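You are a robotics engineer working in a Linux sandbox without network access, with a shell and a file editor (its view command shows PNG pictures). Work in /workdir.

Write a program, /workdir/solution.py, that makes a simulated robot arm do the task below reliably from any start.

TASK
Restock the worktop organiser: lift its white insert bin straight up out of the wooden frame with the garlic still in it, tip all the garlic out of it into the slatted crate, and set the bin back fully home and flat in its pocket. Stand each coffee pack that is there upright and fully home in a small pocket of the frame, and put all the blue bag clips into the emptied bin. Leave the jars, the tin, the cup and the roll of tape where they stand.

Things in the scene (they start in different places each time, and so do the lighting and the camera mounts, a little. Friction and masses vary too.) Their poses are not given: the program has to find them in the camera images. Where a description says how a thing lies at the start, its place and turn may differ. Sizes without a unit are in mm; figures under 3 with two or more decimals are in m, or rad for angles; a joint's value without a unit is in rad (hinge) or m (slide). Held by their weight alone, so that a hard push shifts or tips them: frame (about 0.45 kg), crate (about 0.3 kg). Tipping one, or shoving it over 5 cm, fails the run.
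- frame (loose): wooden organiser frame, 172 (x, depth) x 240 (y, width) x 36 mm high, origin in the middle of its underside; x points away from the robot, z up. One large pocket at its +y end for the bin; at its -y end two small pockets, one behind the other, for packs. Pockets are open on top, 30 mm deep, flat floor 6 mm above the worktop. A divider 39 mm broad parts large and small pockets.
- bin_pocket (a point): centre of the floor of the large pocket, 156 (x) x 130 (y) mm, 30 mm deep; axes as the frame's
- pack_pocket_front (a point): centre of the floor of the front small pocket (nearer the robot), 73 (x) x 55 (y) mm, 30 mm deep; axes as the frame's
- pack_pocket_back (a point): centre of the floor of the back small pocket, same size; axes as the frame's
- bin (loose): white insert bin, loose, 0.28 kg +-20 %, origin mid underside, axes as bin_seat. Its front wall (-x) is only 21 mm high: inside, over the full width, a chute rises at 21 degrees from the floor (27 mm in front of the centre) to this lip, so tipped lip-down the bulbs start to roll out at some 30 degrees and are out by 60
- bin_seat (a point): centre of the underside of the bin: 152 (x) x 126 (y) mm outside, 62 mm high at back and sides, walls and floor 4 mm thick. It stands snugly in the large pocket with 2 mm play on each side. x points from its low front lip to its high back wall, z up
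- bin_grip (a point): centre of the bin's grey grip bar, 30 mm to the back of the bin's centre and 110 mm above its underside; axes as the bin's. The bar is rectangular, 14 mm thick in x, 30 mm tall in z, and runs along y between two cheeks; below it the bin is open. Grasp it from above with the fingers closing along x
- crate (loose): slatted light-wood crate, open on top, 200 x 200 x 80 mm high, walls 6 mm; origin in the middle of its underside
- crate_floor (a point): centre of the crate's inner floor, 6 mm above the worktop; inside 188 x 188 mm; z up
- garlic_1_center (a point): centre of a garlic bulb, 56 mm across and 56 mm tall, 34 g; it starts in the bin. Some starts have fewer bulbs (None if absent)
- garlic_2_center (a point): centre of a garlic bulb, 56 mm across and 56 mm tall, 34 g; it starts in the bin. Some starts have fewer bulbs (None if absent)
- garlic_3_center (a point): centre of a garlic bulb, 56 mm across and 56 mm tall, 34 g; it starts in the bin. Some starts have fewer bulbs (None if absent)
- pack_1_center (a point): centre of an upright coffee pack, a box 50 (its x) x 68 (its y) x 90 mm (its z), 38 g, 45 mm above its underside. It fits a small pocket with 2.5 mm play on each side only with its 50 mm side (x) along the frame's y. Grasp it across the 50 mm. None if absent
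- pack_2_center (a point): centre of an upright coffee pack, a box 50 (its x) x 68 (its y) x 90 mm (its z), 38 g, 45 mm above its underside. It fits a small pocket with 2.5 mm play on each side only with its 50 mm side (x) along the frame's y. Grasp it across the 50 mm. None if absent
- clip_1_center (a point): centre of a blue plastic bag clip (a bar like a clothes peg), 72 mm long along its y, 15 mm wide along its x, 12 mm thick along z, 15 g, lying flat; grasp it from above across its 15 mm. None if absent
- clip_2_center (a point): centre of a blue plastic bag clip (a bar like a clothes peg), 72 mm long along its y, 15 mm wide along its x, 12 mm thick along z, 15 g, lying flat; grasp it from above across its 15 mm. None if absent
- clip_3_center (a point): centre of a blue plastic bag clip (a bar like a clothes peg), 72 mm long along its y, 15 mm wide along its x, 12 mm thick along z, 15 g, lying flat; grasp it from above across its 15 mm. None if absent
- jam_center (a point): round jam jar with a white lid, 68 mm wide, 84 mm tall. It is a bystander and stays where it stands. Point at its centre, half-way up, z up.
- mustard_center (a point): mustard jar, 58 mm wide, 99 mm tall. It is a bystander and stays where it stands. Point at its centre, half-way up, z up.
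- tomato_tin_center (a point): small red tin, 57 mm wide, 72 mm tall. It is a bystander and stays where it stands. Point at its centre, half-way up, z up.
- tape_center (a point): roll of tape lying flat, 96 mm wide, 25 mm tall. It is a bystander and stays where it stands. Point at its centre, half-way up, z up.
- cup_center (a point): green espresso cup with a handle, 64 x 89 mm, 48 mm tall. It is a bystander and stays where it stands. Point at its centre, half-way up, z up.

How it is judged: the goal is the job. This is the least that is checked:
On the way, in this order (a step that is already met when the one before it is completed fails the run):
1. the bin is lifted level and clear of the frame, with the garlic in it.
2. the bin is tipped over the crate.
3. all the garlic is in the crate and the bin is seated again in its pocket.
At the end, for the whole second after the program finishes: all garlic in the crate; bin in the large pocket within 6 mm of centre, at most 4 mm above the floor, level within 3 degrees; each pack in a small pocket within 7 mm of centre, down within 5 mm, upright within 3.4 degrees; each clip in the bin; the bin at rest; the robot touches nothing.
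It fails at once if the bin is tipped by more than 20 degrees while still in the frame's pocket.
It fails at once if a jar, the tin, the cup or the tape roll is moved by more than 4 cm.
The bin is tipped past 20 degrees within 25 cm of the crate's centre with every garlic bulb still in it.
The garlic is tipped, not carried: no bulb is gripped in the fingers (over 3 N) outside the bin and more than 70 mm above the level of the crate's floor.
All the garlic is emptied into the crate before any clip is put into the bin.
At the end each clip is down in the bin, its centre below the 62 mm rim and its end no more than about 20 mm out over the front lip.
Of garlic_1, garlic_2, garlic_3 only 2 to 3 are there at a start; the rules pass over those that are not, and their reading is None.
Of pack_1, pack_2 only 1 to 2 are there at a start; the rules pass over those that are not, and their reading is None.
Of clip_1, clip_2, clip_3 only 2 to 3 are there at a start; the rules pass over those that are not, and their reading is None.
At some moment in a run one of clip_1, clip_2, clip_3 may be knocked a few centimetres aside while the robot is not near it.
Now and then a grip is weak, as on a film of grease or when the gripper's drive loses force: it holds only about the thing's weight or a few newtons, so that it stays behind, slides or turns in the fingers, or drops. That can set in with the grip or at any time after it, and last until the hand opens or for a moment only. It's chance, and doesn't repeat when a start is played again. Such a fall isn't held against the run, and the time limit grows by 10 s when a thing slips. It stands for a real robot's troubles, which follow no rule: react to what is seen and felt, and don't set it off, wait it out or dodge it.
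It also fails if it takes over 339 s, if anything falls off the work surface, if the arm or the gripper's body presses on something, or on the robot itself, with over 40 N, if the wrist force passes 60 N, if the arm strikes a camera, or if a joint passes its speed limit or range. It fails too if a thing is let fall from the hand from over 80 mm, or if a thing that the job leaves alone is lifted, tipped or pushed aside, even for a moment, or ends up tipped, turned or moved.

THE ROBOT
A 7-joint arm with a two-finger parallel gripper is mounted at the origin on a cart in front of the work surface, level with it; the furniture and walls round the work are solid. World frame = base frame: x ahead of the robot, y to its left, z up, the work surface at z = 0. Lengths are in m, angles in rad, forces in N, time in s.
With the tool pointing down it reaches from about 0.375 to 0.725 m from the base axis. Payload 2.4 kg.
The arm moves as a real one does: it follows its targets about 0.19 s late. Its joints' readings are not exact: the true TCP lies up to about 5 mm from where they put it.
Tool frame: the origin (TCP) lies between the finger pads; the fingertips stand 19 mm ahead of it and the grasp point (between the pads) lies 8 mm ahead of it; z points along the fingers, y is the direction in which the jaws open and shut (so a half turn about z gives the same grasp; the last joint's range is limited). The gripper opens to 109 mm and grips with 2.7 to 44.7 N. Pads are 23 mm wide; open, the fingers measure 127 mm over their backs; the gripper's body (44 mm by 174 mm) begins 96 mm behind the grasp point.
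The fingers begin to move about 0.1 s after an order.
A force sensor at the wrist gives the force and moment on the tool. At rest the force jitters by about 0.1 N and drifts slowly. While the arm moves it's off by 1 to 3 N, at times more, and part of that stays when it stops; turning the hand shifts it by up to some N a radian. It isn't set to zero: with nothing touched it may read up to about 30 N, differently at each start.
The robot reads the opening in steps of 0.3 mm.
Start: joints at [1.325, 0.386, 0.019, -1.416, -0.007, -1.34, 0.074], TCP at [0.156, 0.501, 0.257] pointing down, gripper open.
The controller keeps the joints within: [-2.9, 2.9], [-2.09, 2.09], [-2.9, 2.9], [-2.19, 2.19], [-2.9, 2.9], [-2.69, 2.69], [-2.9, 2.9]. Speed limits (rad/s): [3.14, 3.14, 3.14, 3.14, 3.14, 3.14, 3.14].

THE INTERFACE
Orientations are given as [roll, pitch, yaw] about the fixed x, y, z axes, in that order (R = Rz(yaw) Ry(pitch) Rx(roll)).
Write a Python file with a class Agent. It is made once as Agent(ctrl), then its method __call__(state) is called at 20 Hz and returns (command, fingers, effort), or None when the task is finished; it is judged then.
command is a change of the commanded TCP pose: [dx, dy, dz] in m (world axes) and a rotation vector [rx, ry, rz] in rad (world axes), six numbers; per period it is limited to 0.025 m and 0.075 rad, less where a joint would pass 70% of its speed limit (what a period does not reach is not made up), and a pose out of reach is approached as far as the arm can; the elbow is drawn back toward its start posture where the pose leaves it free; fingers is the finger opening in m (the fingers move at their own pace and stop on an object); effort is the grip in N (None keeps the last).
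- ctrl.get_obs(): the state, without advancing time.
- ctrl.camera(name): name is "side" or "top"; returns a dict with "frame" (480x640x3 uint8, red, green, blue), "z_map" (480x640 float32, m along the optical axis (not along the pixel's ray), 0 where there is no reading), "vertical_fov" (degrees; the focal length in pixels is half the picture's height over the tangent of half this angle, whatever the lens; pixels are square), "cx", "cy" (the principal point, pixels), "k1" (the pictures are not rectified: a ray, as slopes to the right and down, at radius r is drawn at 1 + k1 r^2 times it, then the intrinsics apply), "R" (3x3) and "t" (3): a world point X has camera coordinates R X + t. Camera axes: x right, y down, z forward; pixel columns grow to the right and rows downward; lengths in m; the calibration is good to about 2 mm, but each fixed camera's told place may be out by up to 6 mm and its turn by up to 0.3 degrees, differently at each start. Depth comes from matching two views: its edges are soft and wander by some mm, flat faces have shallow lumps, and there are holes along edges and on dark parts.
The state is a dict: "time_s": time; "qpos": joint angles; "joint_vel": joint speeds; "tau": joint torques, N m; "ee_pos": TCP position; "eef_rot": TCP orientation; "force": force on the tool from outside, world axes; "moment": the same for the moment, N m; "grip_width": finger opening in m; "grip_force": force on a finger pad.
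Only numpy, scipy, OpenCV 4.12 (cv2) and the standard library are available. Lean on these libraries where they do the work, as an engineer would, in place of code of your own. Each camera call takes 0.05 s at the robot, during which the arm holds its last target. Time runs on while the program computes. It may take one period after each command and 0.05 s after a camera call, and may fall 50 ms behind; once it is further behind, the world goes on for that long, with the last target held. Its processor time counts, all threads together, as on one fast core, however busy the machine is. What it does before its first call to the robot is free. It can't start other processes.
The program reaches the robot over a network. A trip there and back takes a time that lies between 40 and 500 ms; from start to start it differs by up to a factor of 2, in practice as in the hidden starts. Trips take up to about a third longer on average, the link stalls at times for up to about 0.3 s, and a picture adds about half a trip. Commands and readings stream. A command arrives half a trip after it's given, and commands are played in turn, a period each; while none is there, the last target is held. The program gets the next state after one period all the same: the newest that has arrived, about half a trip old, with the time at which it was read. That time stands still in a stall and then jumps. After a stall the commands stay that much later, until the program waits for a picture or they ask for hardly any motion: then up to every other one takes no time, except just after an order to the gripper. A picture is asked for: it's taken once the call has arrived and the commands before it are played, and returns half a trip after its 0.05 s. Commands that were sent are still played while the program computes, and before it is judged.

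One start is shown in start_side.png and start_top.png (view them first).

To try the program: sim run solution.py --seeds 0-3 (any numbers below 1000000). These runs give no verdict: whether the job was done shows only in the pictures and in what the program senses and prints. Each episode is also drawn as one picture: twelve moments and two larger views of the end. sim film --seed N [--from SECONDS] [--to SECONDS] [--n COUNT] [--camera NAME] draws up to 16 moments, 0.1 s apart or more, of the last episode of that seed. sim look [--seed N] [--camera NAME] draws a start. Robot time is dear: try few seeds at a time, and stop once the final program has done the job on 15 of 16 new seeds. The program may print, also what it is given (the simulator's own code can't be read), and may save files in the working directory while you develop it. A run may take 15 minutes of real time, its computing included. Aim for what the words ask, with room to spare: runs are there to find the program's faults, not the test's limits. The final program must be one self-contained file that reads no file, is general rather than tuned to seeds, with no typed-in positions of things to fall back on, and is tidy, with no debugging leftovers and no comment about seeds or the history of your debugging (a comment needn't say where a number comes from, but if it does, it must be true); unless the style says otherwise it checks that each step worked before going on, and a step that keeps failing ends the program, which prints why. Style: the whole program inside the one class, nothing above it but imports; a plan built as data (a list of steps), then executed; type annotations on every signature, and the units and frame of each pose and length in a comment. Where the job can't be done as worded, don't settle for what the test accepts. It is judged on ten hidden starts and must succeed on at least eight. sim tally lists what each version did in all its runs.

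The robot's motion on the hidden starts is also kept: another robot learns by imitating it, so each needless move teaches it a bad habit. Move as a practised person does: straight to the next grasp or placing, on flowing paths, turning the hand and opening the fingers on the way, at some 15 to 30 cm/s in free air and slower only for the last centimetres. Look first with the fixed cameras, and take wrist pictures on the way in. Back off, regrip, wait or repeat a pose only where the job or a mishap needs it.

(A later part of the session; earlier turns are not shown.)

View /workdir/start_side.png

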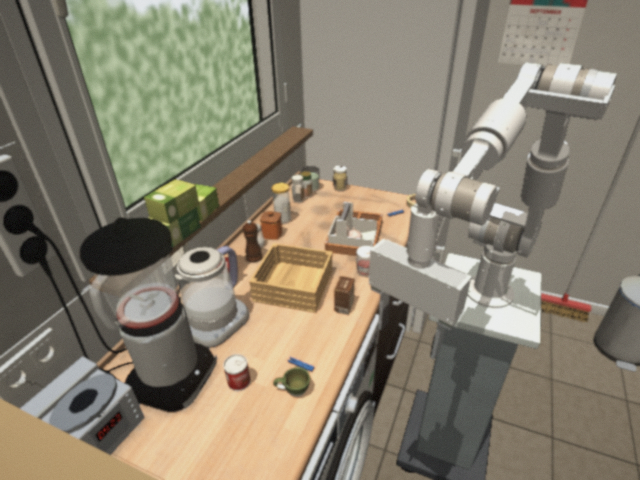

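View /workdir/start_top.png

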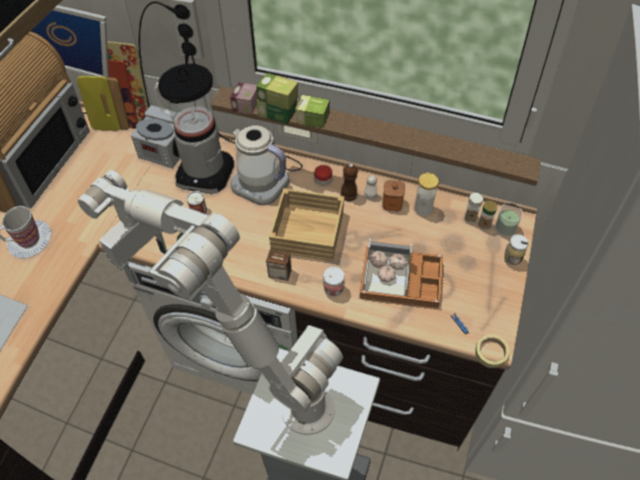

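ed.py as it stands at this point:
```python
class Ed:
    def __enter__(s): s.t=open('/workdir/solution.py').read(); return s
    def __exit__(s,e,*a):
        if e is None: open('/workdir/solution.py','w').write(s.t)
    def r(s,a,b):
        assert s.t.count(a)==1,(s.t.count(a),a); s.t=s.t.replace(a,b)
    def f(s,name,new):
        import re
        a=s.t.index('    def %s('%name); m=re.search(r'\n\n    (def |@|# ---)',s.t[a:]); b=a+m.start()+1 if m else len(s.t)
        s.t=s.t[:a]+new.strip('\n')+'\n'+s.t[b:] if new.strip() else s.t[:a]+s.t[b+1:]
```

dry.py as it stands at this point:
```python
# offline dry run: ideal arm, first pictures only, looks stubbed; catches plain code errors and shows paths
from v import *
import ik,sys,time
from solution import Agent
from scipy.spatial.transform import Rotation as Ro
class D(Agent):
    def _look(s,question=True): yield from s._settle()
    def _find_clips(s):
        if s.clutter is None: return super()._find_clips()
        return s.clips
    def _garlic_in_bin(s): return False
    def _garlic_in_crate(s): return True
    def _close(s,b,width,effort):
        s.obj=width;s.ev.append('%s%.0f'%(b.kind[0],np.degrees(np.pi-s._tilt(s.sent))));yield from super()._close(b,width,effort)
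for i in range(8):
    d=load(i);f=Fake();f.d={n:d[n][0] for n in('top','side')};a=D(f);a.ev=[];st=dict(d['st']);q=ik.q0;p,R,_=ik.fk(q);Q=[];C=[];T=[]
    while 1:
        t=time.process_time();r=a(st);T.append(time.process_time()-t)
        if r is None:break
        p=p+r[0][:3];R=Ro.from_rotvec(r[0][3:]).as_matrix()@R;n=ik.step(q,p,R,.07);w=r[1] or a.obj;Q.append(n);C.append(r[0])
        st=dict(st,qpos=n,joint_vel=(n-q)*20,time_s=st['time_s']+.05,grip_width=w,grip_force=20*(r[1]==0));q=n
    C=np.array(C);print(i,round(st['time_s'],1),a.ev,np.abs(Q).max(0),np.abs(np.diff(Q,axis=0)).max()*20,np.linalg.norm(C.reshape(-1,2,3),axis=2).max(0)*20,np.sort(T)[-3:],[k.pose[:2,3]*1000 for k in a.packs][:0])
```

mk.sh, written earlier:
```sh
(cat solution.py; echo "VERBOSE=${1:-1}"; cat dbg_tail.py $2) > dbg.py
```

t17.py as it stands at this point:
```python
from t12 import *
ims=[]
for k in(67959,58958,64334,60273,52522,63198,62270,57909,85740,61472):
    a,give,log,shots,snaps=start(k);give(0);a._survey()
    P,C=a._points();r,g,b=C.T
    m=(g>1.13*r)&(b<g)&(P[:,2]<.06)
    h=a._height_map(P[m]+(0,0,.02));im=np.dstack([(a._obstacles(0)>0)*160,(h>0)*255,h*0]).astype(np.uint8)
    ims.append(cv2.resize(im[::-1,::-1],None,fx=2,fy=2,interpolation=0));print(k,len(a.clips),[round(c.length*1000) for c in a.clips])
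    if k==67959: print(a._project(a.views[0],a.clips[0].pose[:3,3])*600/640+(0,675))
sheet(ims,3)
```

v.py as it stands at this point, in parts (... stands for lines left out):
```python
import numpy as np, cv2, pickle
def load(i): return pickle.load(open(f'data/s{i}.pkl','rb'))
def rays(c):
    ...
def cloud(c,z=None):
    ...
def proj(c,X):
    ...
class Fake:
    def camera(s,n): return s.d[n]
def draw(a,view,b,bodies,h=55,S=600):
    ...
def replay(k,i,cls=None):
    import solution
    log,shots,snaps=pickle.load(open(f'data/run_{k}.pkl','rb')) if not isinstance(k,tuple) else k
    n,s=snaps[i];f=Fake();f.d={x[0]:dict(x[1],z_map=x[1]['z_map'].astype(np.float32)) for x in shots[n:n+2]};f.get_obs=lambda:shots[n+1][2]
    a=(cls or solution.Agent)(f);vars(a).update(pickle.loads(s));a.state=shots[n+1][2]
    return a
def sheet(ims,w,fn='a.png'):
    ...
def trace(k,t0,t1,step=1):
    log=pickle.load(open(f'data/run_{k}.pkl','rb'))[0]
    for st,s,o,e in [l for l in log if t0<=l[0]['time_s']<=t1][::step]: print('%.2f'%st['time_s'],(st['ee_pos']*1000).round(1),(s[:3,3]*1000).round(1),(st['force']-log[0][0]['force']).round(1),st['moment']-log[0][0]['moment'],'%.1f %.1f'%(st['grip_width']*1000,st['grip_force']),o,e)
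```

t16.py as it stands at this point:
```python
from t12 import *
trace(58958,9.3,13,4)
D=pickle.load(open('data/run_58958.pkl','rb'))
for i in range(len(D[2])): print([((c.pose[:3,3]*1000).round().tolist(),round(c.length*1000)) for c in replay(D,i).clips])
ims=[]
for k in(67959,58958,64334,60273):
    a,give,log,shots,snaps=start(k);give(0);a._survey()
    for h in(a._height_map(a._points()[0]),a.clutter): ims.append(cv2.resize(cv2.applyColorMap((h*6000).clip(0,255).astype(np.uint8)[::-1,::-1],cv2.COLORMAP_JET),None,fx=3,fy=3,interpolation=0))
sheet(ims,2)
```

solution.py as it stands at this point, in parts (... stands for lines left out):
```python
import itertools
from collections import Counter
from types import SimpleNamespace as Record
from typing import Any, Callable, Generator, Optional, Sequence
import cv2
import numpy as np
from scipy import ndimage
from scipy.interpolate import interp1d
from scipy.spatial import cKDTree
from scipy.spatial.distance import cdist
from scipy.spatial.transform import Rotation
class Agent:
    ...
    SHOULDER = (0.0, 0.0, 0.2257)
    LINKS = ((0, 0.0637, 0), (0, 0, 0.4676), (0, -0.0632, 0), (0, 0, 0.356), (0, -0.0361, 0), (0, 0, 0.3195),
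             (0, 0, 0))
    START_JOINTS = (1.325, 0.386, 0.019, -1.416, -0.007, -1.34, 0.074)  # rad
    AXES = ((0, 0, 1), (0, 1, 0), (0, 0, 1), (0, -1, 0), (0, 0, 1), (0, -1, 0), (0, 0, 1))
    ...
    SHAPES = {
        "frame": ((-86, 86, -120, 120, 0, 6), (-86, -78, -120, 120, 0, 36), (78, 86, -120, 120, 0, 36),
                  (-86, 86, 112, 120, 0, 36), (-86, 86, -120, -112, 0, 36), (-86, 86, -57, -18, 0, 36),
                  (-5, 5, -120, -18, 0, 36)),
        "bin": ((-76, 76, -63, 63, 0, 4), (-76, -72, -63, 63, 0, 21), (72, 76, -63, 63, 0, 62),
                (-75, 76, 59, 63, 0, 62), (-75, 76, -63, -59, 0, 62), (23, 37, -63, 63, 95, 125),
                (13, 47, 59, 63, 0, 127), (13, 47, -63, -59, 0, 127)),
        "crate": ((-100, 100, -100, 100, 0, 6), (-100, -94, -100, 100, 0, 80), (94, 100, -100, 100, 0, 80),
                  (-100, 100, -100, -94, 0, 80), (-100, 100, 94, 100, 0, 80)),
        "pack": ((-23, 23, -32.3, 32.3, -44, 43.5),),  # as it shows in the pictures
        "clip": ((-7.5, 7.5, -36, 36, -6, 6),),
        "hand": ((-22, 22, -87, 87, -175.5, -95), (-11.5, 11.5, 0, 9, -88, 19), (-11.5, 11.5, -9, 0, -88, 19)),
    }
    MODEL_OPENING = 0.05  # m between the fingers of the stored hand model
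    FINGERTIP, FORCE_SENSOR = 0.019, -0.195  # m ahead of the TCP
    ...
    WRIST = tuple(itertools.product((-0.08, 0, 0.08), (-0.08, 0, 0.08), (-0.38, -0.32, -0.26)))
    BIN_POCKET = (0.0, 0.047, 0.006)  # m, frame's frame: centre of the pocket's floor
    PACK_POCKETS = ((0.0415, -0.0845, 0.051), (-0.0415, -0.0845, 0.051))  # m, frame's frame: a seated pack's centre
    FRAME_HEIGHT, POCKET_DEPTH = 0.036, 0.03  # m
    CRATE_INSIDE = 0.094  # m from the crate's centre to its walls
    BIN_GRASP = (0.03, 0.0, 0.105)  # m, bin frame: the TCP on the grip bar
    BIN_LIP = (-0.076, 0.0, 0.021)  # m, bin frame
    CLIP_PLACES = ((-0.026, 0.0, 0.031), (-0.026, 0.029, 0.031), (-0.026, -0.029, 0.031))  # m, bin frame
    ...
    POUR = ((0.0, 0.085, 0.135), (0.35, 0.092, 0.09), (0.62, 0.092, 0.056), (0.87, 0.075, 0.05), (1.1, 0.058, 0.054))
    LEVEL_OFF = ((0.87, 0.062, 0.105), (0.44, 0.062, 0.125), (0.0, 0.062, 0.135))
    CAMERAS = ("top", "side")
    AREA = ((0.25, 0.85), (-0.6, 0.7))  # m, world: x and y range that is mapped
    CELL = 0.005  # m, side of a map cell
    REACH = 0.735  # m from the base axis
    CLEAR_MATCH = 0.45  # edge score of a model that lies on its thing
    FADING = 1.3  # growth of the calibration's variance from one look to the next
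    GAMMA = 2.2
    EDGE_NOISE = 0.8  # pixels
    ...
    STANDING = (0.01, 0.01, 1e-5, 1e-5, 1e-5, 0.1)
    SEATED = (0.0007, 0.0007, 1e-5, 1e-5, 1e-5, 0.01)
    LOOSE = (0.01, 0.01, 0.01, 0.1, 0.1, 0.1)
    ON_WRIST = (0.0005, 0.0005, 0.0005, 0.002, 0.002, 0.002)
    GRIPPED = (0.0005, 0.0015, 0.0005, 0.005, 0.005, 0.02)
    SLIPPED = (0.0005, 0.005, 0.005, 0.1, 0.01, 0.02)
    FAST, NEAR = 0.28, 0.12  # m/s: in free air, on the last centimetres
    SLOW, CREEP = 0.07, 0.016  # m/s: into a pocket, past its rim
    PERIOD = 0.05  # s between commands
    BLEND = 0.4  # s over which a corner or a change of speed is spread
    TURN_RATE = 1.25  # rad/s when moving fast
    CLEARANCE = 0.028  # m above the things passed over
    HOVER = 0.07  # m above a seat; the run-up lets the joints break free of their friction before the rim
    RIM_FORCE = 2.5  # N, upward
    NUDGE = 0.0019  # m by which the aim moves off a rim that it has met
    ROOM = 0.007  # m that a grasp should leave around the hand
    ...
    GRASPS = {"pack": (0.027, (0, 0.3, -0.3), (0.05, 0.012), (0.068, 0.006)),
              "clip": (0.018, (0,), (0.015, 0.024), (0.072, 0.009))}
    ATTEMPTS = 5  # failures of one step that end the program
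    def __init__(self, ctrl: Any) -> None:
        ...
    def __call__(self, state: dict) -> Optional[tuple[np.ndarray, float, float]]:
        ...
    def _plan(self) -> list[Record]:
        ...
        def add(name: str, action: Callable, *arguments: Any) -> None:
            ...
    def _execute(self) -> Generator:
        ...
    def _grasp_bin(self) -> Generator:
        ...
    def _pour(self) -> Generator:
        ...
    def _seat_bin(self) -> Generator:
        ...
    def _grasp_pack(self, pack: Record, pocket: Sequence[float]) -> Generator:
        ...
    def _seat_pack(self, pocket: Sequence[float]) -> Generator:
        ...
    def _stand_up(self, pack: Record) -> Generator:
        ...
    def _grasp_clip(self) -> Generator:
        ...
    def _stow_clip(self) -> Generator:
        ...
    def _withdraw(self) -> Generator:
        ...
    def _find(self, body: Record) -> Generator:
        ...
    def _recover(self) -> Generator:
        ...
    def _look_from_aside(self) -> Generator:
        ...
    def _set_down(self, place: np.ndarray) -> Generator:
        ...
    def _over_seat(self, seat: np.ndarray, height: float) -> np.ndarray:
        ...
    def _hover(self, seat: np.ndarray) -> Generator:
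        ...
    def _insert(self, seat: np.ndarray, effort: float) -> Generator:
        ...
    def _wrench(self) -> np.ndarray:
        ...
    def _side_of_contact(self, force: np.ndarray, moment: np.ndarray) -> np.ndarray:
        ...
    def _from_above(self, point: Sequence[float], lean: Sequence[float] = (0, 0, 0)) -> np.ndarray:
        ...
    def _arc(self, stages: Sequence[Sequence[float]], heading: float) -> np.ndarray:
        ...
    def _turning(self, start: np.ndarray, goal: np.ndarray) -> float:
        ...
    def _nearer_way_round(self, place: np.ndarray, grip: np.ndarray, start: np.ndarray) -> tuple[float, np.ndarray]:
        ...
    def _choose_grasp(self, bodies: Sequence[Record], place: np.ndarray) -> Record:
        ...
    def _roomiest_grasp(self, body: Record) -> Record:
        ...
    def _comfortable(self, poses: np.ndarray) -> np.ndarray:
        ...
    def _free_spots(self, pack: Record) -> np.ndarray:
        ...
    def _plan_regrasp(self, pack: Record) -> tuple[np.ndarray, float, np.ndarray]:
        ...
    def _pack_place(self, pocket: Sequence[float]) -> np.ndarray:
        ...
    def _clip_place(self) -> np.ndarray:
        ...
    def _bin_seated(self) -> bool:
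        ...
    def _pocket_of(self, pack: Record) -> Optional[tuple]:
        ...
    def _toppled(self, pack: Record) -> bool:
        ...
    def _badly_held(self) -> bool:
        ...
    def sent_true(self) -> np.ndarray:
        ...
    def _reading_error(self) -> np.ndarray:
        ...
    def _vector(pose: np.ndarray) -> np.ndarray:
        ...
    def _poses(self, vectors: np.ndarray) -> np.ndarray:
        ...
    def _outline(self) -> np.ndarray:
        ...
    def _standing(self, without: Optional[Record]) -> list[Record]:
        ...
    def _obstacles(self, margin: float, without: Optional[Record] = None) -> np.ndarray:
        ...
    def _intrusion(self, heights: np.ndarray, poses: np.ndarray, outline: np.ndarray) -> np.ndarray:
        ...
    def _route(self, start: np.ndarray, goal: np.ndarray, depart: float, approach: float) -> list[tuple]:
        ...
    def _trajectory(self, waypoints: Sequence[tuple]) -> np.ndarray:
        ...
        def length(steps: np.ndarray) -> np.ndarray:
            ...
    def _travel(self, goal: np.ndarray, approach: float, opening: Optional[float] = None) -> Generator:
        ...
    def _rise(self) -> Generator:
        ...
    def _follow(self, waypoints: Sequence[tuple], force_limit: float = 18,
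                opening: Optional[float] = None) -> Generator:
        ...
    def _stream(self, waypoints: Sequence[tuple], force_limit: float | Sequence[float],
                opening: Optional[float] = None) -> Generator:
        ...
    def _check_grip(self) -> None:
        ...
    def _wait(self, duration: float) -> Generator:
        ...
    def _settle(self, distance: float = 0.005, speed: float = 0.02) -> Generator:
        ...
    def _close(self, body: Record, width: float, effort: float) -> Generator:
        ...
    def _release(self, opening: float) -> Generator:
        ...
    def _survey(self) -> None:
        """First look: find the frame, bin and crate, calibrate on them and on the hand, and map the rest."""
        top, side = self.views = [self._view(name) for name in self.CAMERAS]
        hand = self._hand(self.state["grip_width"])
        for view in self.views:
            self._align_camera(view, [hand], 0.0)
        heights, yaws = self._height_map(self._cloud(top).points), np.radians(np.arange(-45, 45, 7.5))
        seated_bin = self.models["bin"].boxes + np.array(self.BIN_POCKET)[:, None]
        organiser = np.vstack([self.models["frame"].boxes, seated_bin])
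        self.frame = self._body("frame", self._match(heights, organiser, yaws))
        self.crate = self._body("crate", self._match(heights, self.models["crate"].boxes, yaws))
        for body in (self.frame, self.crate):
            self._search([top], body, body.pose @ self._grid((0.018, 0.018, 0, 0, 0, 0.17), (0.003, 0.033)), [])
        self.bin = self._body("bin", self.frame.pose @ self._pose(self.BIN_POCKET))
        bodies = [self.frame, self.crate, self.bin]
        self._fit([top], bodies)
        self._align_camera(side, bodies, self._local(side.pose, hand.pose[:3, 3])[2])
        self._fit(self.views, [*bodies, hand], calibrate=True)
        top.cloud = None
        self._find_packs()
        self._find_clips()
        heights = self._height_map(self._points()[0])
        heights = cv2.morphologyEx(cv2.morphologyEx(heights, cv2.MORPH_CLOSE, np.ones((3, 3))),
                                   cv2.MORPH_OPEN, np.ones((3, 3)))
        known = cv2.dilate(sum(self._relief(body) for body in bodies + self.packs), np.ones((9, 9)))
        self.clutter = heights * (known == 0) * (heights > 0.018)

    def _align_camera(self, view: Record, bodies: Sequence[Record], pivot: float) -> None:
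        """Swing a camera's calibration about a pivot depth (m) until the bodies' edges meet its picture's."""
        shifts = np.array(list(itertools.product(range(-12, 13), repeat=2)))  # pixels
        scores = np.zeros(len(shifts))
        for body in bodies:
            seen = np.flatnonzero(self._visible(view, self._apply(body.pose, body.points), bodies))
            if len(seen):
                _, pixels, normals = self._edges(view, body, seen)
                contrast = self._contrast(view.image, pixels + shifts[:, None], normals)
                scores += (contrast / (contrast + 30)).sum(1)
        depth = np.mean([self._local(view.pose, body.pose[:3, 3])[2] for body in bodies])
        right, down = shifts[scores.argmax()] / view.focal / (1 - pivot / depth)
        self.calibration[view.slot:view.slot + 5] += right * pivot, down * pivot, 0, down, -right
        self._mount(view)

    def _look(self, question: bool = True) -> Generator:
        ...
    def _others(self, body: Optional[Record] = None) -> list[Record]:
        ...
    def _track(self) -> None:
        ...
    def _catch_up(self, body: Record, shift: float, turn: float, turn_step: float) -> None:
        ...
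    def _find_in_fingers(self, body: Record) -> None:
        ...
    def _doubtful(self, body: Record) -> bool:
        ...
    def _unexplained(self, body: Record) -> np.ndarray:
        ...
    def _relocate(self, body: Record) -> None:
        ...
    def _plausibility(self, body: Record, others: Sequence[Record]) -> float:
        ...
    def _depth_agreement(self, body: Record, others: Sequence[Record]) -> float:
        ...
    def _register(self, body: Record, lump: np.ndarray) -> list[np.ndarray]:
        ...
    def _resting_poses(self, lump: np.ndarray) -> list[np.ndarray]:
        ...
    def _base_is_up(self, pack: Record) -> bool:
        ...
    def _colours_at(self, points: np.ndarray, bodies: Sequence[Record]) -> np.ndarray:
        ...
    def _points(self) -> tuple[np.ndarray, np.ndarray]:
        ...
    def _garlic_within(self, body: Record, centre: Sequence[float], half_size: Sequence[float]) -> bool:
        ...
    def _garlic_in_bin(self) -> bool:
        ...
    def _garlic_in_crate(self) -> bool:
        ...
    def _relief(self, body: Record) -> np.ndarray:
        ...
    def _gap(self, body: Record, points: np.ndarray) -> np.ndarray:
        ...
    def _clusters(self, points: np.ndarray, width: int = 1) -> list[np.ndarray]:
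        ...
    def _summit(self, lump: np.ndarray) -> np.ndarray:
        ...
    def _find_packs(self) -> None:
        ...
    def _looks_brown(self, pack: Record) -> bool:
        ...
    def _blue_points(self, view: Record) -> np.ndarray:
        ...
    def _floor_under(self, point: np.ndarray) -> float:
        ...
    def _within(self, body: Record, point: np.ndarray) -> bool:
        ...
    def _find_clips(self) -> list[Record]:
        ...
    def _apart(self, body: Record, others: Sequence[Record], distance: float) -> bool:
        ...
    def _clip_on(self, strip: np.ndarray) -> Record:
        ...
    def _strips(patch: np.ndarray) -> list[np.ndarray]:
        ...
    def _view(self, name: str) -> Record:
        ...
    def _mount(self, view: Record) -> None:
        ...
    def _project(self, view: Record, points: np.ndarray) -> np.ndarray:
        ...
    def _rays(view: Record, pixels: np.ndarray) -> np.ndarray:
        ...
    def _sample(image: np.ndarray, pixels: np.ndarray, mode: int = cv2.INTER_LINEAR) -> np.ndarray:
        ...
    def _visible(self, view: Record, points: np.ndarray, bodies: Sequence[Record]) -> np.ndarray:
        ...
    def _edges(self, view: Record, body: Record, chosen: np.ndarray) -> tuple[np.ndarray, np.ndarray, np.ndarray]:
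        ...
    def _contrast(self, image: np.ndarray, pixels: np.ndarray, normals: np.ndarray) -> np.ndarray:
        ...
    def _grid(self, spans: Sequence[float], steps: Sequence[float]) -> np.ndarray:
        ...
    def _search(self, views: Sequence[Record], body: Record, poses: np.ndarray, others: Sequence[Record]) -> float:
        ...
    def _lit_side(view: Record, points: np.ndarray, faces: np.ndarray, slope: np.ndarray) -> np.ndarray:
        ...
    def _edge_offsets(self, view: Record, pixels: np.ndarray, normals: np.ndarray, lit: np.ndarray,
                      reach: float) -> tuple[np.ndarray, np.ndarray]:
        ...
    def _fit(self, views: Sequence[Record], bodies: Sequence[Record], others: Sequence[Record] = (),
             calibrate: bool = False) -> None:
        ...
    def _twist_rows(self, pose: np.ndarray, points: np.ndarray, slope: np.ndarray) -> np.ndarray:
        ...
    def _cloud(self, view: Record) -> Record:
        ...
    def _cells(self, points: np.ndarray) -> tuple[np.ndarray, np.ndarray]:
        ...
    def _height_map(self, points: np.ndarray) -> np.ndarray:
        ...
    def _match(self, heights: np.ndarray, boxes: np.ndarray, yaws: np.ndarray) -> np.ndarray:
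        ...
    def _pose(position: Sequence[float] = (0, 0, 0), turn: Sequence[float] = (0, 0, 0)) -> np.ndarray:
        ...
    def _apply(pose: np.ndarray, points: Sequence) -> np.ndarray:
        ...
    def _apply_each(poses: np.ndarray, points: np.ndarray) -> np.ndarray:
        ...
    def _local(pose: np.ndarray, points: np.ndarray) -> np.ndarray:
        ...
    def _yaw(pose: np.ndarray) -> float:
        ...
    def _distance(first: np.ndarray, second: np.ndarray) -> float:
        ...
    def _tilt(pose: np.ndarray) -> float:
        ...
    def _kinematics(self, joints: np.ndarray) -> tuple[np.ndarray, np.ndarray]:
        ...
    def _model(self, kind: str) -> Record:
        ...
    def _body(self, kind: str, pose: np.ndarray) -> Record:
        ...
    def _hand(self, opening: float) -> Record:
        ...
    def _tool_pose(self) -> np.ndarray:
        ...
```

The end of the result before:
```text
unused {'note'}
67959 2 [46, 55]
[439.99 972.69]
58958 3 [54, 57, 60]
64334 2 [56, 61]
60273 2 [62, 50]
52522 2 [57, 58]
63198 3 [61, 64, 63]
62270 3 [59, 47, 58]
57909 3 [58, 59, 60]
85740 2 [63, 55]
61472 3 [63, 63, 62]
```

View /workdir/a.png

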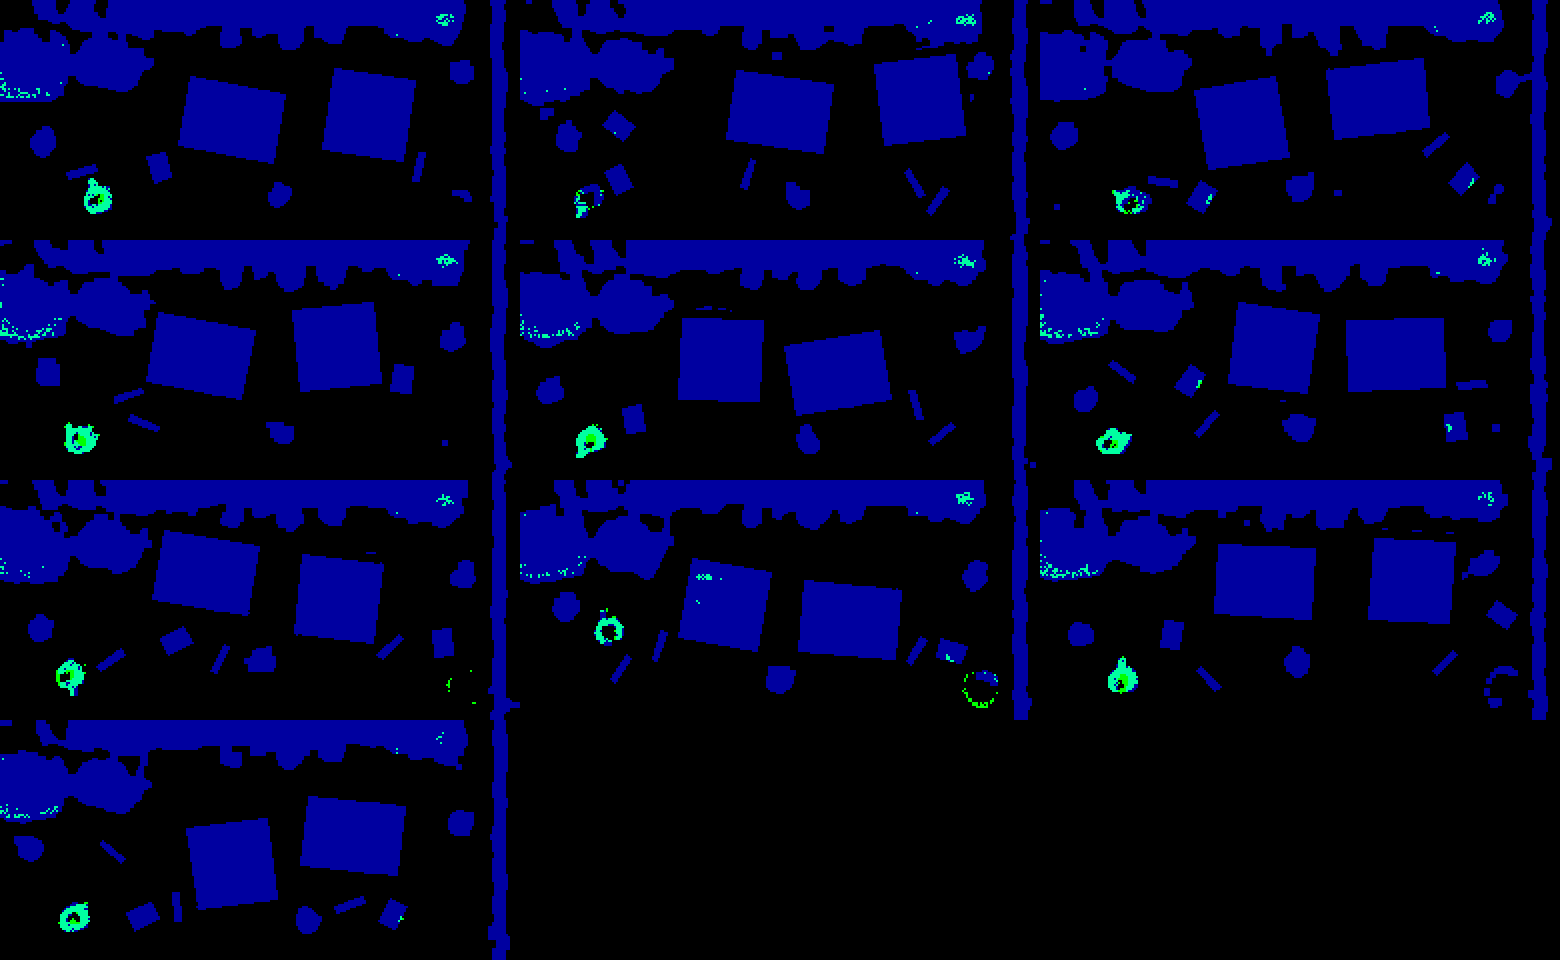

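```bash
cd /workdir && sed -i 's/m=(g>1.13\*r)&(b<g)&/m=(g>1.07*r)\&(g>1.03*b)\&/' t17.py && python3 t17.py >/dev/null
```

View /workdir/a.png

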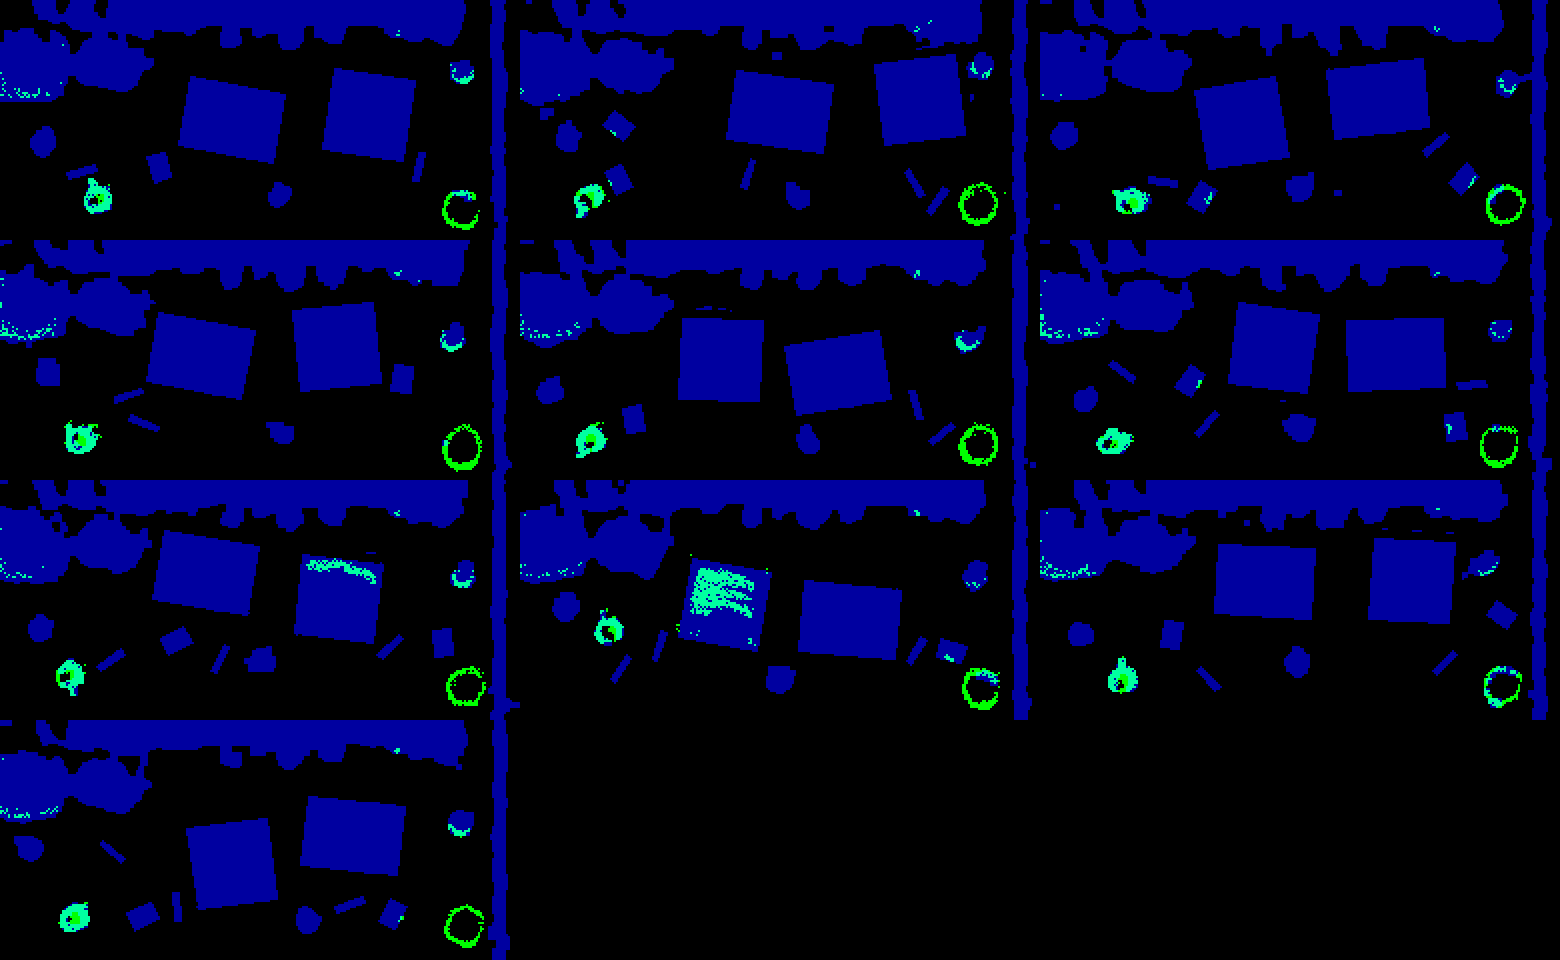

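```bash
cd /workdir && cat > e9.py <<'EOF'
from ed import Ed
with Ed() as e:
    a=e.t.index("        heights = self._height_map(self._points()[0])");b=e.t.index("    def _align_camera")
    e.t=e.t[:a]+'''        self._map_clutter()

    def _map_clutter(self) -> None:
        """Map what is to be left alone. Depth misses the thin rims of the cup and the tape, so colour adds those."""
        heights = self._height_map(self._points()[0])
        heights = cv2.morphologyEx(cv2.morphologyEx(heights, cv2.MORPH_CLOSE, np.ones((3, 3))),
                                   cv2.MORPH_OPEN, np.ones((3, 3)))
        heights *= heights > 0.02
        for view in self.views:
            red, green, blue = self._cloud(view).colours.T
            rims = self._cloud(view).points[(green > 1.07 * red) & (green > 1.03 * blue)]
            heights = np.maximum(heights, self._height_map(rims + 0.01 * (view.pose[:3, 3] - rims)))
        known = sum(map(self._relief, (self.frame, self.crate, self.bin, *self.packs)))
        self.clutter = heights * (cv2.dilate(known, np.ones((9, 9))) == 0)

'''+e.t[b:]
EOF
python3 e9.py; cat >> dbg_tail.py <<'EOF'
    def _choose_grasp(s,*a):
        g=super()._choose_grasp(*a);o=s._local(g.body.pose,g.pose[:3,3])[:2]
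        if g.cost>0 or abs(o).max()>.001: print('  grasp',s.desc(g.body),o*1000,g.width,round(g.opening,3),round(g.cost*1000,1))
        return g
EOF
sh mk.sh 1; OMP_NUM_THREADS=1 python3 dry.py | grep -v Done && sim run dbg.py --seeds 11,10 | sed 's/\[ */[/g; s/  */ /g; s/-0\. /0 /g'; sim tally | tail -2
```

```text
unused {'note'}
0 32.4 ['b0', 'p0', 'c0', 'c0'] [1.32 1.01 0.79 1.76 0.57 1.43 1.06] 1.297760170528217 [0.28 1.25] [0.01 0.01 0.26] []
1 34.3 ['b0', 'p0', 'c0', 'c0'] [1.32 0.93 0.74 1.85 0.69 1.36 1.81] 1.5110360336225703 [0.28 1.25] [0.01 0.01 0.25] []
2 48.3 ['b0', 'p0', 'p0', 'c0', 'c0', 'c0'] [1.36 0.99 0.9  1.89 0.75 1.37 2.  ] 1.537108151306208 [0.28 1.25] [0.01 0.01 0.29] []
3 50.7 ['b0', 'p0', 'p0', 'c0', 'c0', 'c0'] [1.32 0.98 0.68 1.77 0.65 1.46 1.85] 1.487905004446568 [0.28 1.25] [0.01 0.01 0.28] []
4 49.2 ['b0', 'p0', 'p0', 'c0', 'c0', 'c0'] [1.32 0.99 0.81 1.94 0.56 1.48 1.96] 1.541732987745008 [0.28 1.25] [0.01 0.01 0.29] []
5 38.7 ['b0', 'p0', 'c0', 'c0', 'c0'] [1.32 0.91 0.79 1.8  0.69 1.34 2.04] 1.6288492114193343 [0.28 1.25] [0.01 0.01 0.29] []
6 46.5 ['b0', 'p0', 'p0', 'c0', 'c0'] [1.32 1.04 0.84 1.94 0.58 1.63 1.77] 1.4366229093371485 [0.28 1.25] [0.01 0.01 0.28] []
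7 49.5 ['b0', 'p0', 'p0', 'c0', 'c0', 'c0'] [1.32 0.88 0.71 1.92 0.69 1.34 1.71] 1.5822375169463587 [0.28 1.25] [0.01 0.01 0.29] []
seed 11: ran (49.4 s, 1.06 s of it while the program computed)
 peaks (forces smoothed over 0.04 s; joint_speed as a share of its limit): {'wrist_N': 9.93, 'joint_speed': 0.5}
 printed:
 survey 0.32 frame[550.6 120.1 0. ][0. 0 -10.7]s0.73 crate[561.6 -222.6 0 ][0. 0 -8.4]s0.61 pack[430.9 301.2 45. ][0 0 106.1]s0.69 2 clips
 look 4.0 frame[551.4 119.9 0. ][0. 0 -10.7]s0.68 bin*[-0.3 46.5 6. ][0 0. -0.2]s0.73 pack[431.4 300.5 45. ][0 0 103.1]s0.70 clips 2 err [-0.3 -1. -0.1] dgrip 
 close 5.7 bin*[-0.3 46.5 6. ][0 0. -0.2]s0.73 w 13.8 g 40.0 [-0.6 0.4 2.8] tilt 0.00
 look 10.4 frame[550.6 119.8 0 ][0. 0 -10.8]s0.71 bin[557.2 -307. 110.8][-0.3 -63. -93.7]s0.78 pack[429.9 301.7 45. ][0. 0 101.5]s0.70 clips 2 err [-0.7 -0.2 -0.4] dgrip [0.5 -0.7 -0.7] [48.9 56.3]
 look 14.7 frame[551.1 120.2 0 ][0 0 -10.8]s0.54 bin*[-0.5 44.6 75.8][0. 0.2 0.1]s0.74 pack[431.1 300.9 45. ][0. 0. 103.5]s0.70 clips 2 err [-0.2 -0.2 0.5] dgrip [-1.2 0.2 0 ] [52.8 60.7]
 insert bin True track [0.2 0. ] w 13.8 F [1.5 0.9 0.9]
 close 20.9 pack[431.1 300.9 45. ][0. 0. 103.5]s0.70 w 50.0 g 19.7 [-0.8 0.1 7.8] tilt 0.00
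 look 23.8 frame[551.6 120.4 0 ][0. 0 -10.7]s0.72 bin*[0. 47. 6.][-0.1 0.1 0 ]s0.71 pack*[-41.3 -85.4 120.7][0. 0.2 89.8]s0.64 clips 2 err [0.1 -0.3 0.4] dgrip [0.2 0.3 -0.3] [43.7 50.3]
 insert pack True track [0.2 0. ] w 50.0 F [1.7 0.8 1.6]
 grasp clip[422.8 492.4 6. ][0. 0. 16.4]s0.00 [0 24.] 0.015 0.027 0.0
 close 34.4 clip[422.8 492.4 6. ][0. 0. 16.4]s0.00 w 14.8 g 20.0 [-0.2 0 4.4] tilt 0.00
 grasp clip[485. -333.8 6. ][0. 0. 80.3]s0.00 [0. 0.] 0.072 0.092 3.5
 grasp clip[485. -333.8 6. ][0. 0. 80.3]s0.00 [0. 0.] 0.072 0.092 3.5
 close 42.2 clip[485. -333.8 6. ][0. 0. 80.3]s0.00 w 71.7 g 20.0 [0.3 -0.1 3.9] tilt 0.00
 look 47.9 frame[551.7 120.3 0 ][0. 0 -10.9]s0.73 bin*[0. 47. 6.][-0.1 0.1 0 ]s0.71 pack*[-41.5 -84.5 51. ][0. 0. 90.]s0.50 clips 0 err [0.1 -0.4 0.3] dgrip 
 Done: garlic in the crate, bin seated, 1 pack(s) seated, 2 of 2 clips laid in the bin and none seen outside it.
 log 67959
seed 10: ran (71.48 s, 1.66 s of it while the program computed)
 peaks (forces smoothed over 0.04 s; joint_speed as a share of its limit): {'wrist_N': 19.4, 'joint_speed': 0.41}
 printed:
 survey 0.34 frame[570.2 49.4 0. ][0 0. -8.]s0.76 crate[600.8 -300.4 0 ][0. 0. 7.6]s0.74 pack[400.3 452.7 45. ][0 0. 118.1]s0.74 pack[536.5 451.8 45. ][0 0 140.6]s0.76 3 clips
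 look 4.3 frame[571.5 48.4 0. ][0 0. -7.9]s0.71 bin*[-0.5 46.8 6. ][0. 0 -0.2]s0.67 pack[400.2 453.1 45. ][0 0 116.8]s0.79 pack[537.3 451.2 45. ][0 0 140.9]s0.80 clips 3 err [-0.5 -1.4 -0.9] dgrip 
 close 6.3 bin*[-0.5 46.8 6. ][0. 0 -0.2]s0.67 w 13.8 g 40.0 [-0.8 0.5 2.3] tilt 0.00
 look 11.7 frame[570.6 47.8 0. ][0 0. -7.8]s0.64 bin[590. -374.9 109.9][0.1 -62.8 -98.8]s0.84 pack[399.4 452.6 45. ][0 0 116.7]s0.76 pack[536.6 450.8 45. ][0 0 141.3]s0.79 clips 3 err [-1.9 -1.2 -2.2] dgrip [-0.9 -0.5 -0.2] [49.5 57. ]
 look 16.2 frame[570.7 48.3 0. ][0 0. -7.8]s0.68 bin*[-0.4 45.8 76.3][0.1 -0.1 0.2]s0.69 pack[399.7 452.8 45. ][0 0 116.5]s0.75 pack[537.1 451.1 45. ][0 0 141.1]s0.78 clips 3 err [-0.7 -0.5 -0.8] dgrip [-0.4 -0.3 -0.2] [45.6 52.5]
 insert bin False track [0.2 0.1] w 13.8 F [1. 0.7 3.5]
 19.2 s: 'seat the bin' failed: the bin caught on the pocket's rim
 look 20.1 frame[570.7 48.7 0. ][0 0 -7.9]s0.68 bin*[0.7 47.4 74.1][0.3 -0.2 0.2]s0.69 pack[399.7 452.9 45. ][0 0 116.6]s0.77 pack[537.1 451.2 45. ][0 0 140.9]s0.78 clips 4 err [-0.4 -0.7 -1. ] dgrip [0.9 0.3 2. ] [45.4 52.2]
 insert bin True track [0.1 0. ] w 13.8 F [0.7 0.7 1.3]
 close 26.6 pack[399.7 452.9 45. ][0 0 116.6]s0.77 w 49.5 g 20.0 [0.5 0.4 2.6] tilt 0.00
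 look 30.9 frame[571. 48.8 0. ][0 0 -7.9]s0.72 bin*[0. 47. 6.][0 0. 0.]s0.71 pack*[42.3 -85. 120.4][-0.1 0 90.7]s0.75 pack[537.6 451.5 45. ][0 0 141.]s0.81 clips 4 err [-0.2 -0.6 -0.7] dgrip [0.7 0.2 -0.3] [39.7 45.6]
 insert pack True track [0.1 0 ] w 49.5 F [1.2 1.2 1.3]
 close 37.9 pack[537.6 451.5 45. ][0 0 141.]s0.81 w 49.5 g 20.0 [-0.1 1. 2.2] tilt 0.00
 look 41.5 frame[571.3 48.9 0. ][0 0 -7.9]s0.71 bin*[0. 47. 6.][0 0. 0.]s0.75 pack*[41.5 -84.5 51. ][0. 0. 90.]s0.46 pack*[-40.2 -84.8 120.4][-0.1 -0.1 89.8]s0.69 clips 4 err [0.2 -0.4 -0.4] dgrip [1.3 0.2 -0.2] [37.1 42.7]
 insert pack True track [0.2 0 ] w 49.5 F [0.9 0.6 1.2]
 grasp clip[461.1 119.7 6. ][0. 0. 71.7]s0.00 [0 -12.] 0.015 0.027 1.2
 grasp clip[461.1 119.7 6. ][0. 0. 71.7]s0.00 [0 -12.] 0.015 0.027 1.2
 close 47.4 clip[461.1 119.7 6. ][0. 0. 71.7]s0.00 w 14.8 g 20.0 [-1.5 0.7 1. ] tilt 0.00
 close 56.5 clip[395.3 -287. 6. ][0. 0. 120.1]s0.00 w 14.8 g 20.0 [1.5 0.6 3.2] tilt 0.00
 close 64.7 clip[350.6 -344.5 6. ][0. 0. 56.2]s0.00 w 14.8 g 20.0 [0 0.9 4.3] tilt 0.00
 look 69.9 frame[571.1 49.4 0. ][0 0 -7.9]s0.78 bin*[0. 47. 6.][0 0. 0.]s0.69 pack*[41.5 -84.5 51. ][0. 0. 90.]s0.68 pack*[-41.5 -84.5 51. ][0. 0. 90.]s0.57 clips 0 err [0.1 -0.4 -0.5] dgrip 
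 Done: garlic in the crate, bin seated, 2 pack(s) seated, 3 of 3 clips laid in the bin and none seen outside it.
 log 58958
seed 10 drawn, picture: /workdir/pics/film_44_10.png
seed 11 drawn, picture: /workdir/pics/film_44_11.png
2 run
version 22, dbg.py: 2 runs, on seeds 10-11; peak wrist force 19 N, highest fall 50 mm, largest shift of a thing to be left alone 0 mm
The program as it stands hasn't run.
```

```bash
cd /workdir && cat > endv.py <<'EOF'
from v import *
import sys
ims=[]
for k in sys.argv[1:]:
    D=pickle.load(open(f'data/run_{k}.pkl','rb'));a=replay(D,len(D[2])-1);V=[a._view(n) for n in a.CAMERAS]
    ims+=[draw(a,v,b,[],52,380) for b in(a.frame,a.crate) for v in V]
sheet(ims,4)
EOF
python3 endv.py 67959 58958 64334 53210;python3 -c "
from v import *
trace(58958,6.2,7.3,3);print();trace(58958,16.3,18.8,3)
log=pickle.load(open('data/run_58958.pkl','rb'))[0]
for t in(6.3,17.9):
  l=min(log,key=lambda l:abs(l[0]['time_s']-t));print(l[0]['qpos'],np.degrees(l[0]['eef_rot']))
"
```

View /workdir/a.png

```text
6.24 [608.1  91.8 111.7] [607.7  92.  111.9] [-0.5  0.1  1.8] [ 0.02 -0.03  0.07] 13.8 40.0 0.0 40
6.39 [608.1  91.8 111.7] [607.7  92.  113.8] [-0.3  0.2  4.6] [ 0.03 -0.04  0.06] 13.8 40.0 0.0 40
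6.50 [608.1  91.8 111.7] [607.7  91.9 124.6] [-0.2 -0.   6.8] [ 0.03 -0.05  0.06] 13.8 40.0 0.0 40
6.70 [608.1  91.8 111.6] [607.7  91.9 147.7] [-0.3  0.2  6.6] [ 0.04 -0.06  0.06] 13.8 40.0 0.0 40
6.84 [608.1  91.9 111.7] [607.6  91.8 183.9] [-0.3 -0.2  3. ] [-0.02 -0.08  0.07] 13.8 40.0 0.0 40
6.94 [606.6  91.9 112.1] [607.1  82.4 216.4] [ 0.2 -0.2 -3.8] [ 0.03 -0.3   0.08] 13.8 40.0 0.0 40
7.12 [605.6  91.7 127.7] [606.  51. 227.] [ 0.3 -0.2 -3.8] [ 0.02 -0.11  0.07] 13.8 40.0 0.0 40
7.29 [606.3  92.  157.9] [604.4   9.3 227.2] [-0.4 -1.4 -4.6] [ 0.03 -0.1   0.05] 13.8 40.0 0.0 40

16.44 [608.   91.3 181.6] [608.1  91.4 181.3] [-0.1 -0.2 -2.7] [ 0.03 -0.09  0.05] 13.8 40.0 0.0 18
16.57 [608.1  91.3 181.7] [608.1  91.7 177. ] [ 0.5 -0.2 -2.7] [ 0.03 -0.12  0.06] 13.8 18.0 0.0 18
16.74 [608.2  91.3 181.5] [608.2  92.1 167.7] [-0.1 -0.  -2.2] [ 0.03 -0.09  0.06] 13.8 18.0 0.0 18
16.87 [608.7  91.6 180. ] [608.2  92.1 157.3] [-0.3  0.2 -2.1] [ 0.01 -0.09  0.06] 13.8 18.0 0.0 18
17.04 [609.4  92.2 172.7] [608.2  92.1 149.6] [-0.4  0.3 -2.8] [ 0.02 -0.08  0.07] 13.8 18.0 0.0 18
17.18 [608.9  92.2 163.6] [608.2  92.1 146. ] [-1.1 -0.2 -1.5] [ 0.03 -0.1   0.04] 13.8 18.0 0.0 18
17.34 [608.5  92.1 153.6] [608.2  92.1 143.6] [-0.6 -0.4 -2.6] [ 0.01 -0.1   0.06] 13.8 18.0 0.0 18
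17.48 [608.2  92.1 148.7] [608.2  92.1 141.2] [ 0.1 -0.3 -1.8] [ 0.04 -0.06  0.04] 13.8 17.3 0.0 18
17.63 [608.4  92.1 145.2] [608.2  92.1 138.8] [-0.4 -0.1 -2.8] [ 0.03 -0.1   0.07] 13.8 18.0 0.0 18
17.77 [608.2  92.2 143.6] [608.2  92.1 137.2] [-0.7  0.1  1.7] [ 0.08 -0.07  0.05] 13.8 18.0 0.0 18
17.90 [607.8  92.2 143.2] [608.2  92.1 137.2] [-3.9  0.5  9.6] [0.11 0.45 0.06] 14.0 18.0 0.0 18
18.05 [608.4  92.1 142.9] [608.2  92.1 137.2] [-4.9  0.2 14.8] [0.06 0.57 0.05] 14.0 18.0 0.0 18
18.24 [608.7  92.1 142.6] [608.2  92.1 137.2] [-5.   0.3 17.2] [0.07 0.48 0.03] 14.0 18.0 0.0 18
18.39 [608.4  92.2 142.4] [608.2  92.1 137.3] [-5.1  0.9 18.5] [0.11 0.44 0.02] 14.0 18.0 0.0 18
18.53 [608.2  92.2 142.3] [608.3  92.2 141.5] [-5.2  0.6 18.6] [0.12 0.39 0.03] 14.0 18.0 0.0 18
18.69 [608.2  92.2 142.3] [608.3  92.2 155.3] [-5.1  0.8 18.2] [0.11 0.38 0.02] 14.0 18.0 0.0 18
[ 0.21  0.68  0.   -1.35 -0.   -1.11 -1.22] [179.86  -0.05  82.03]
[ 0.12  0.63  0.16 -1.34 -0.1  -1.18 -1.15] [179.83   0.06  82.12]
```

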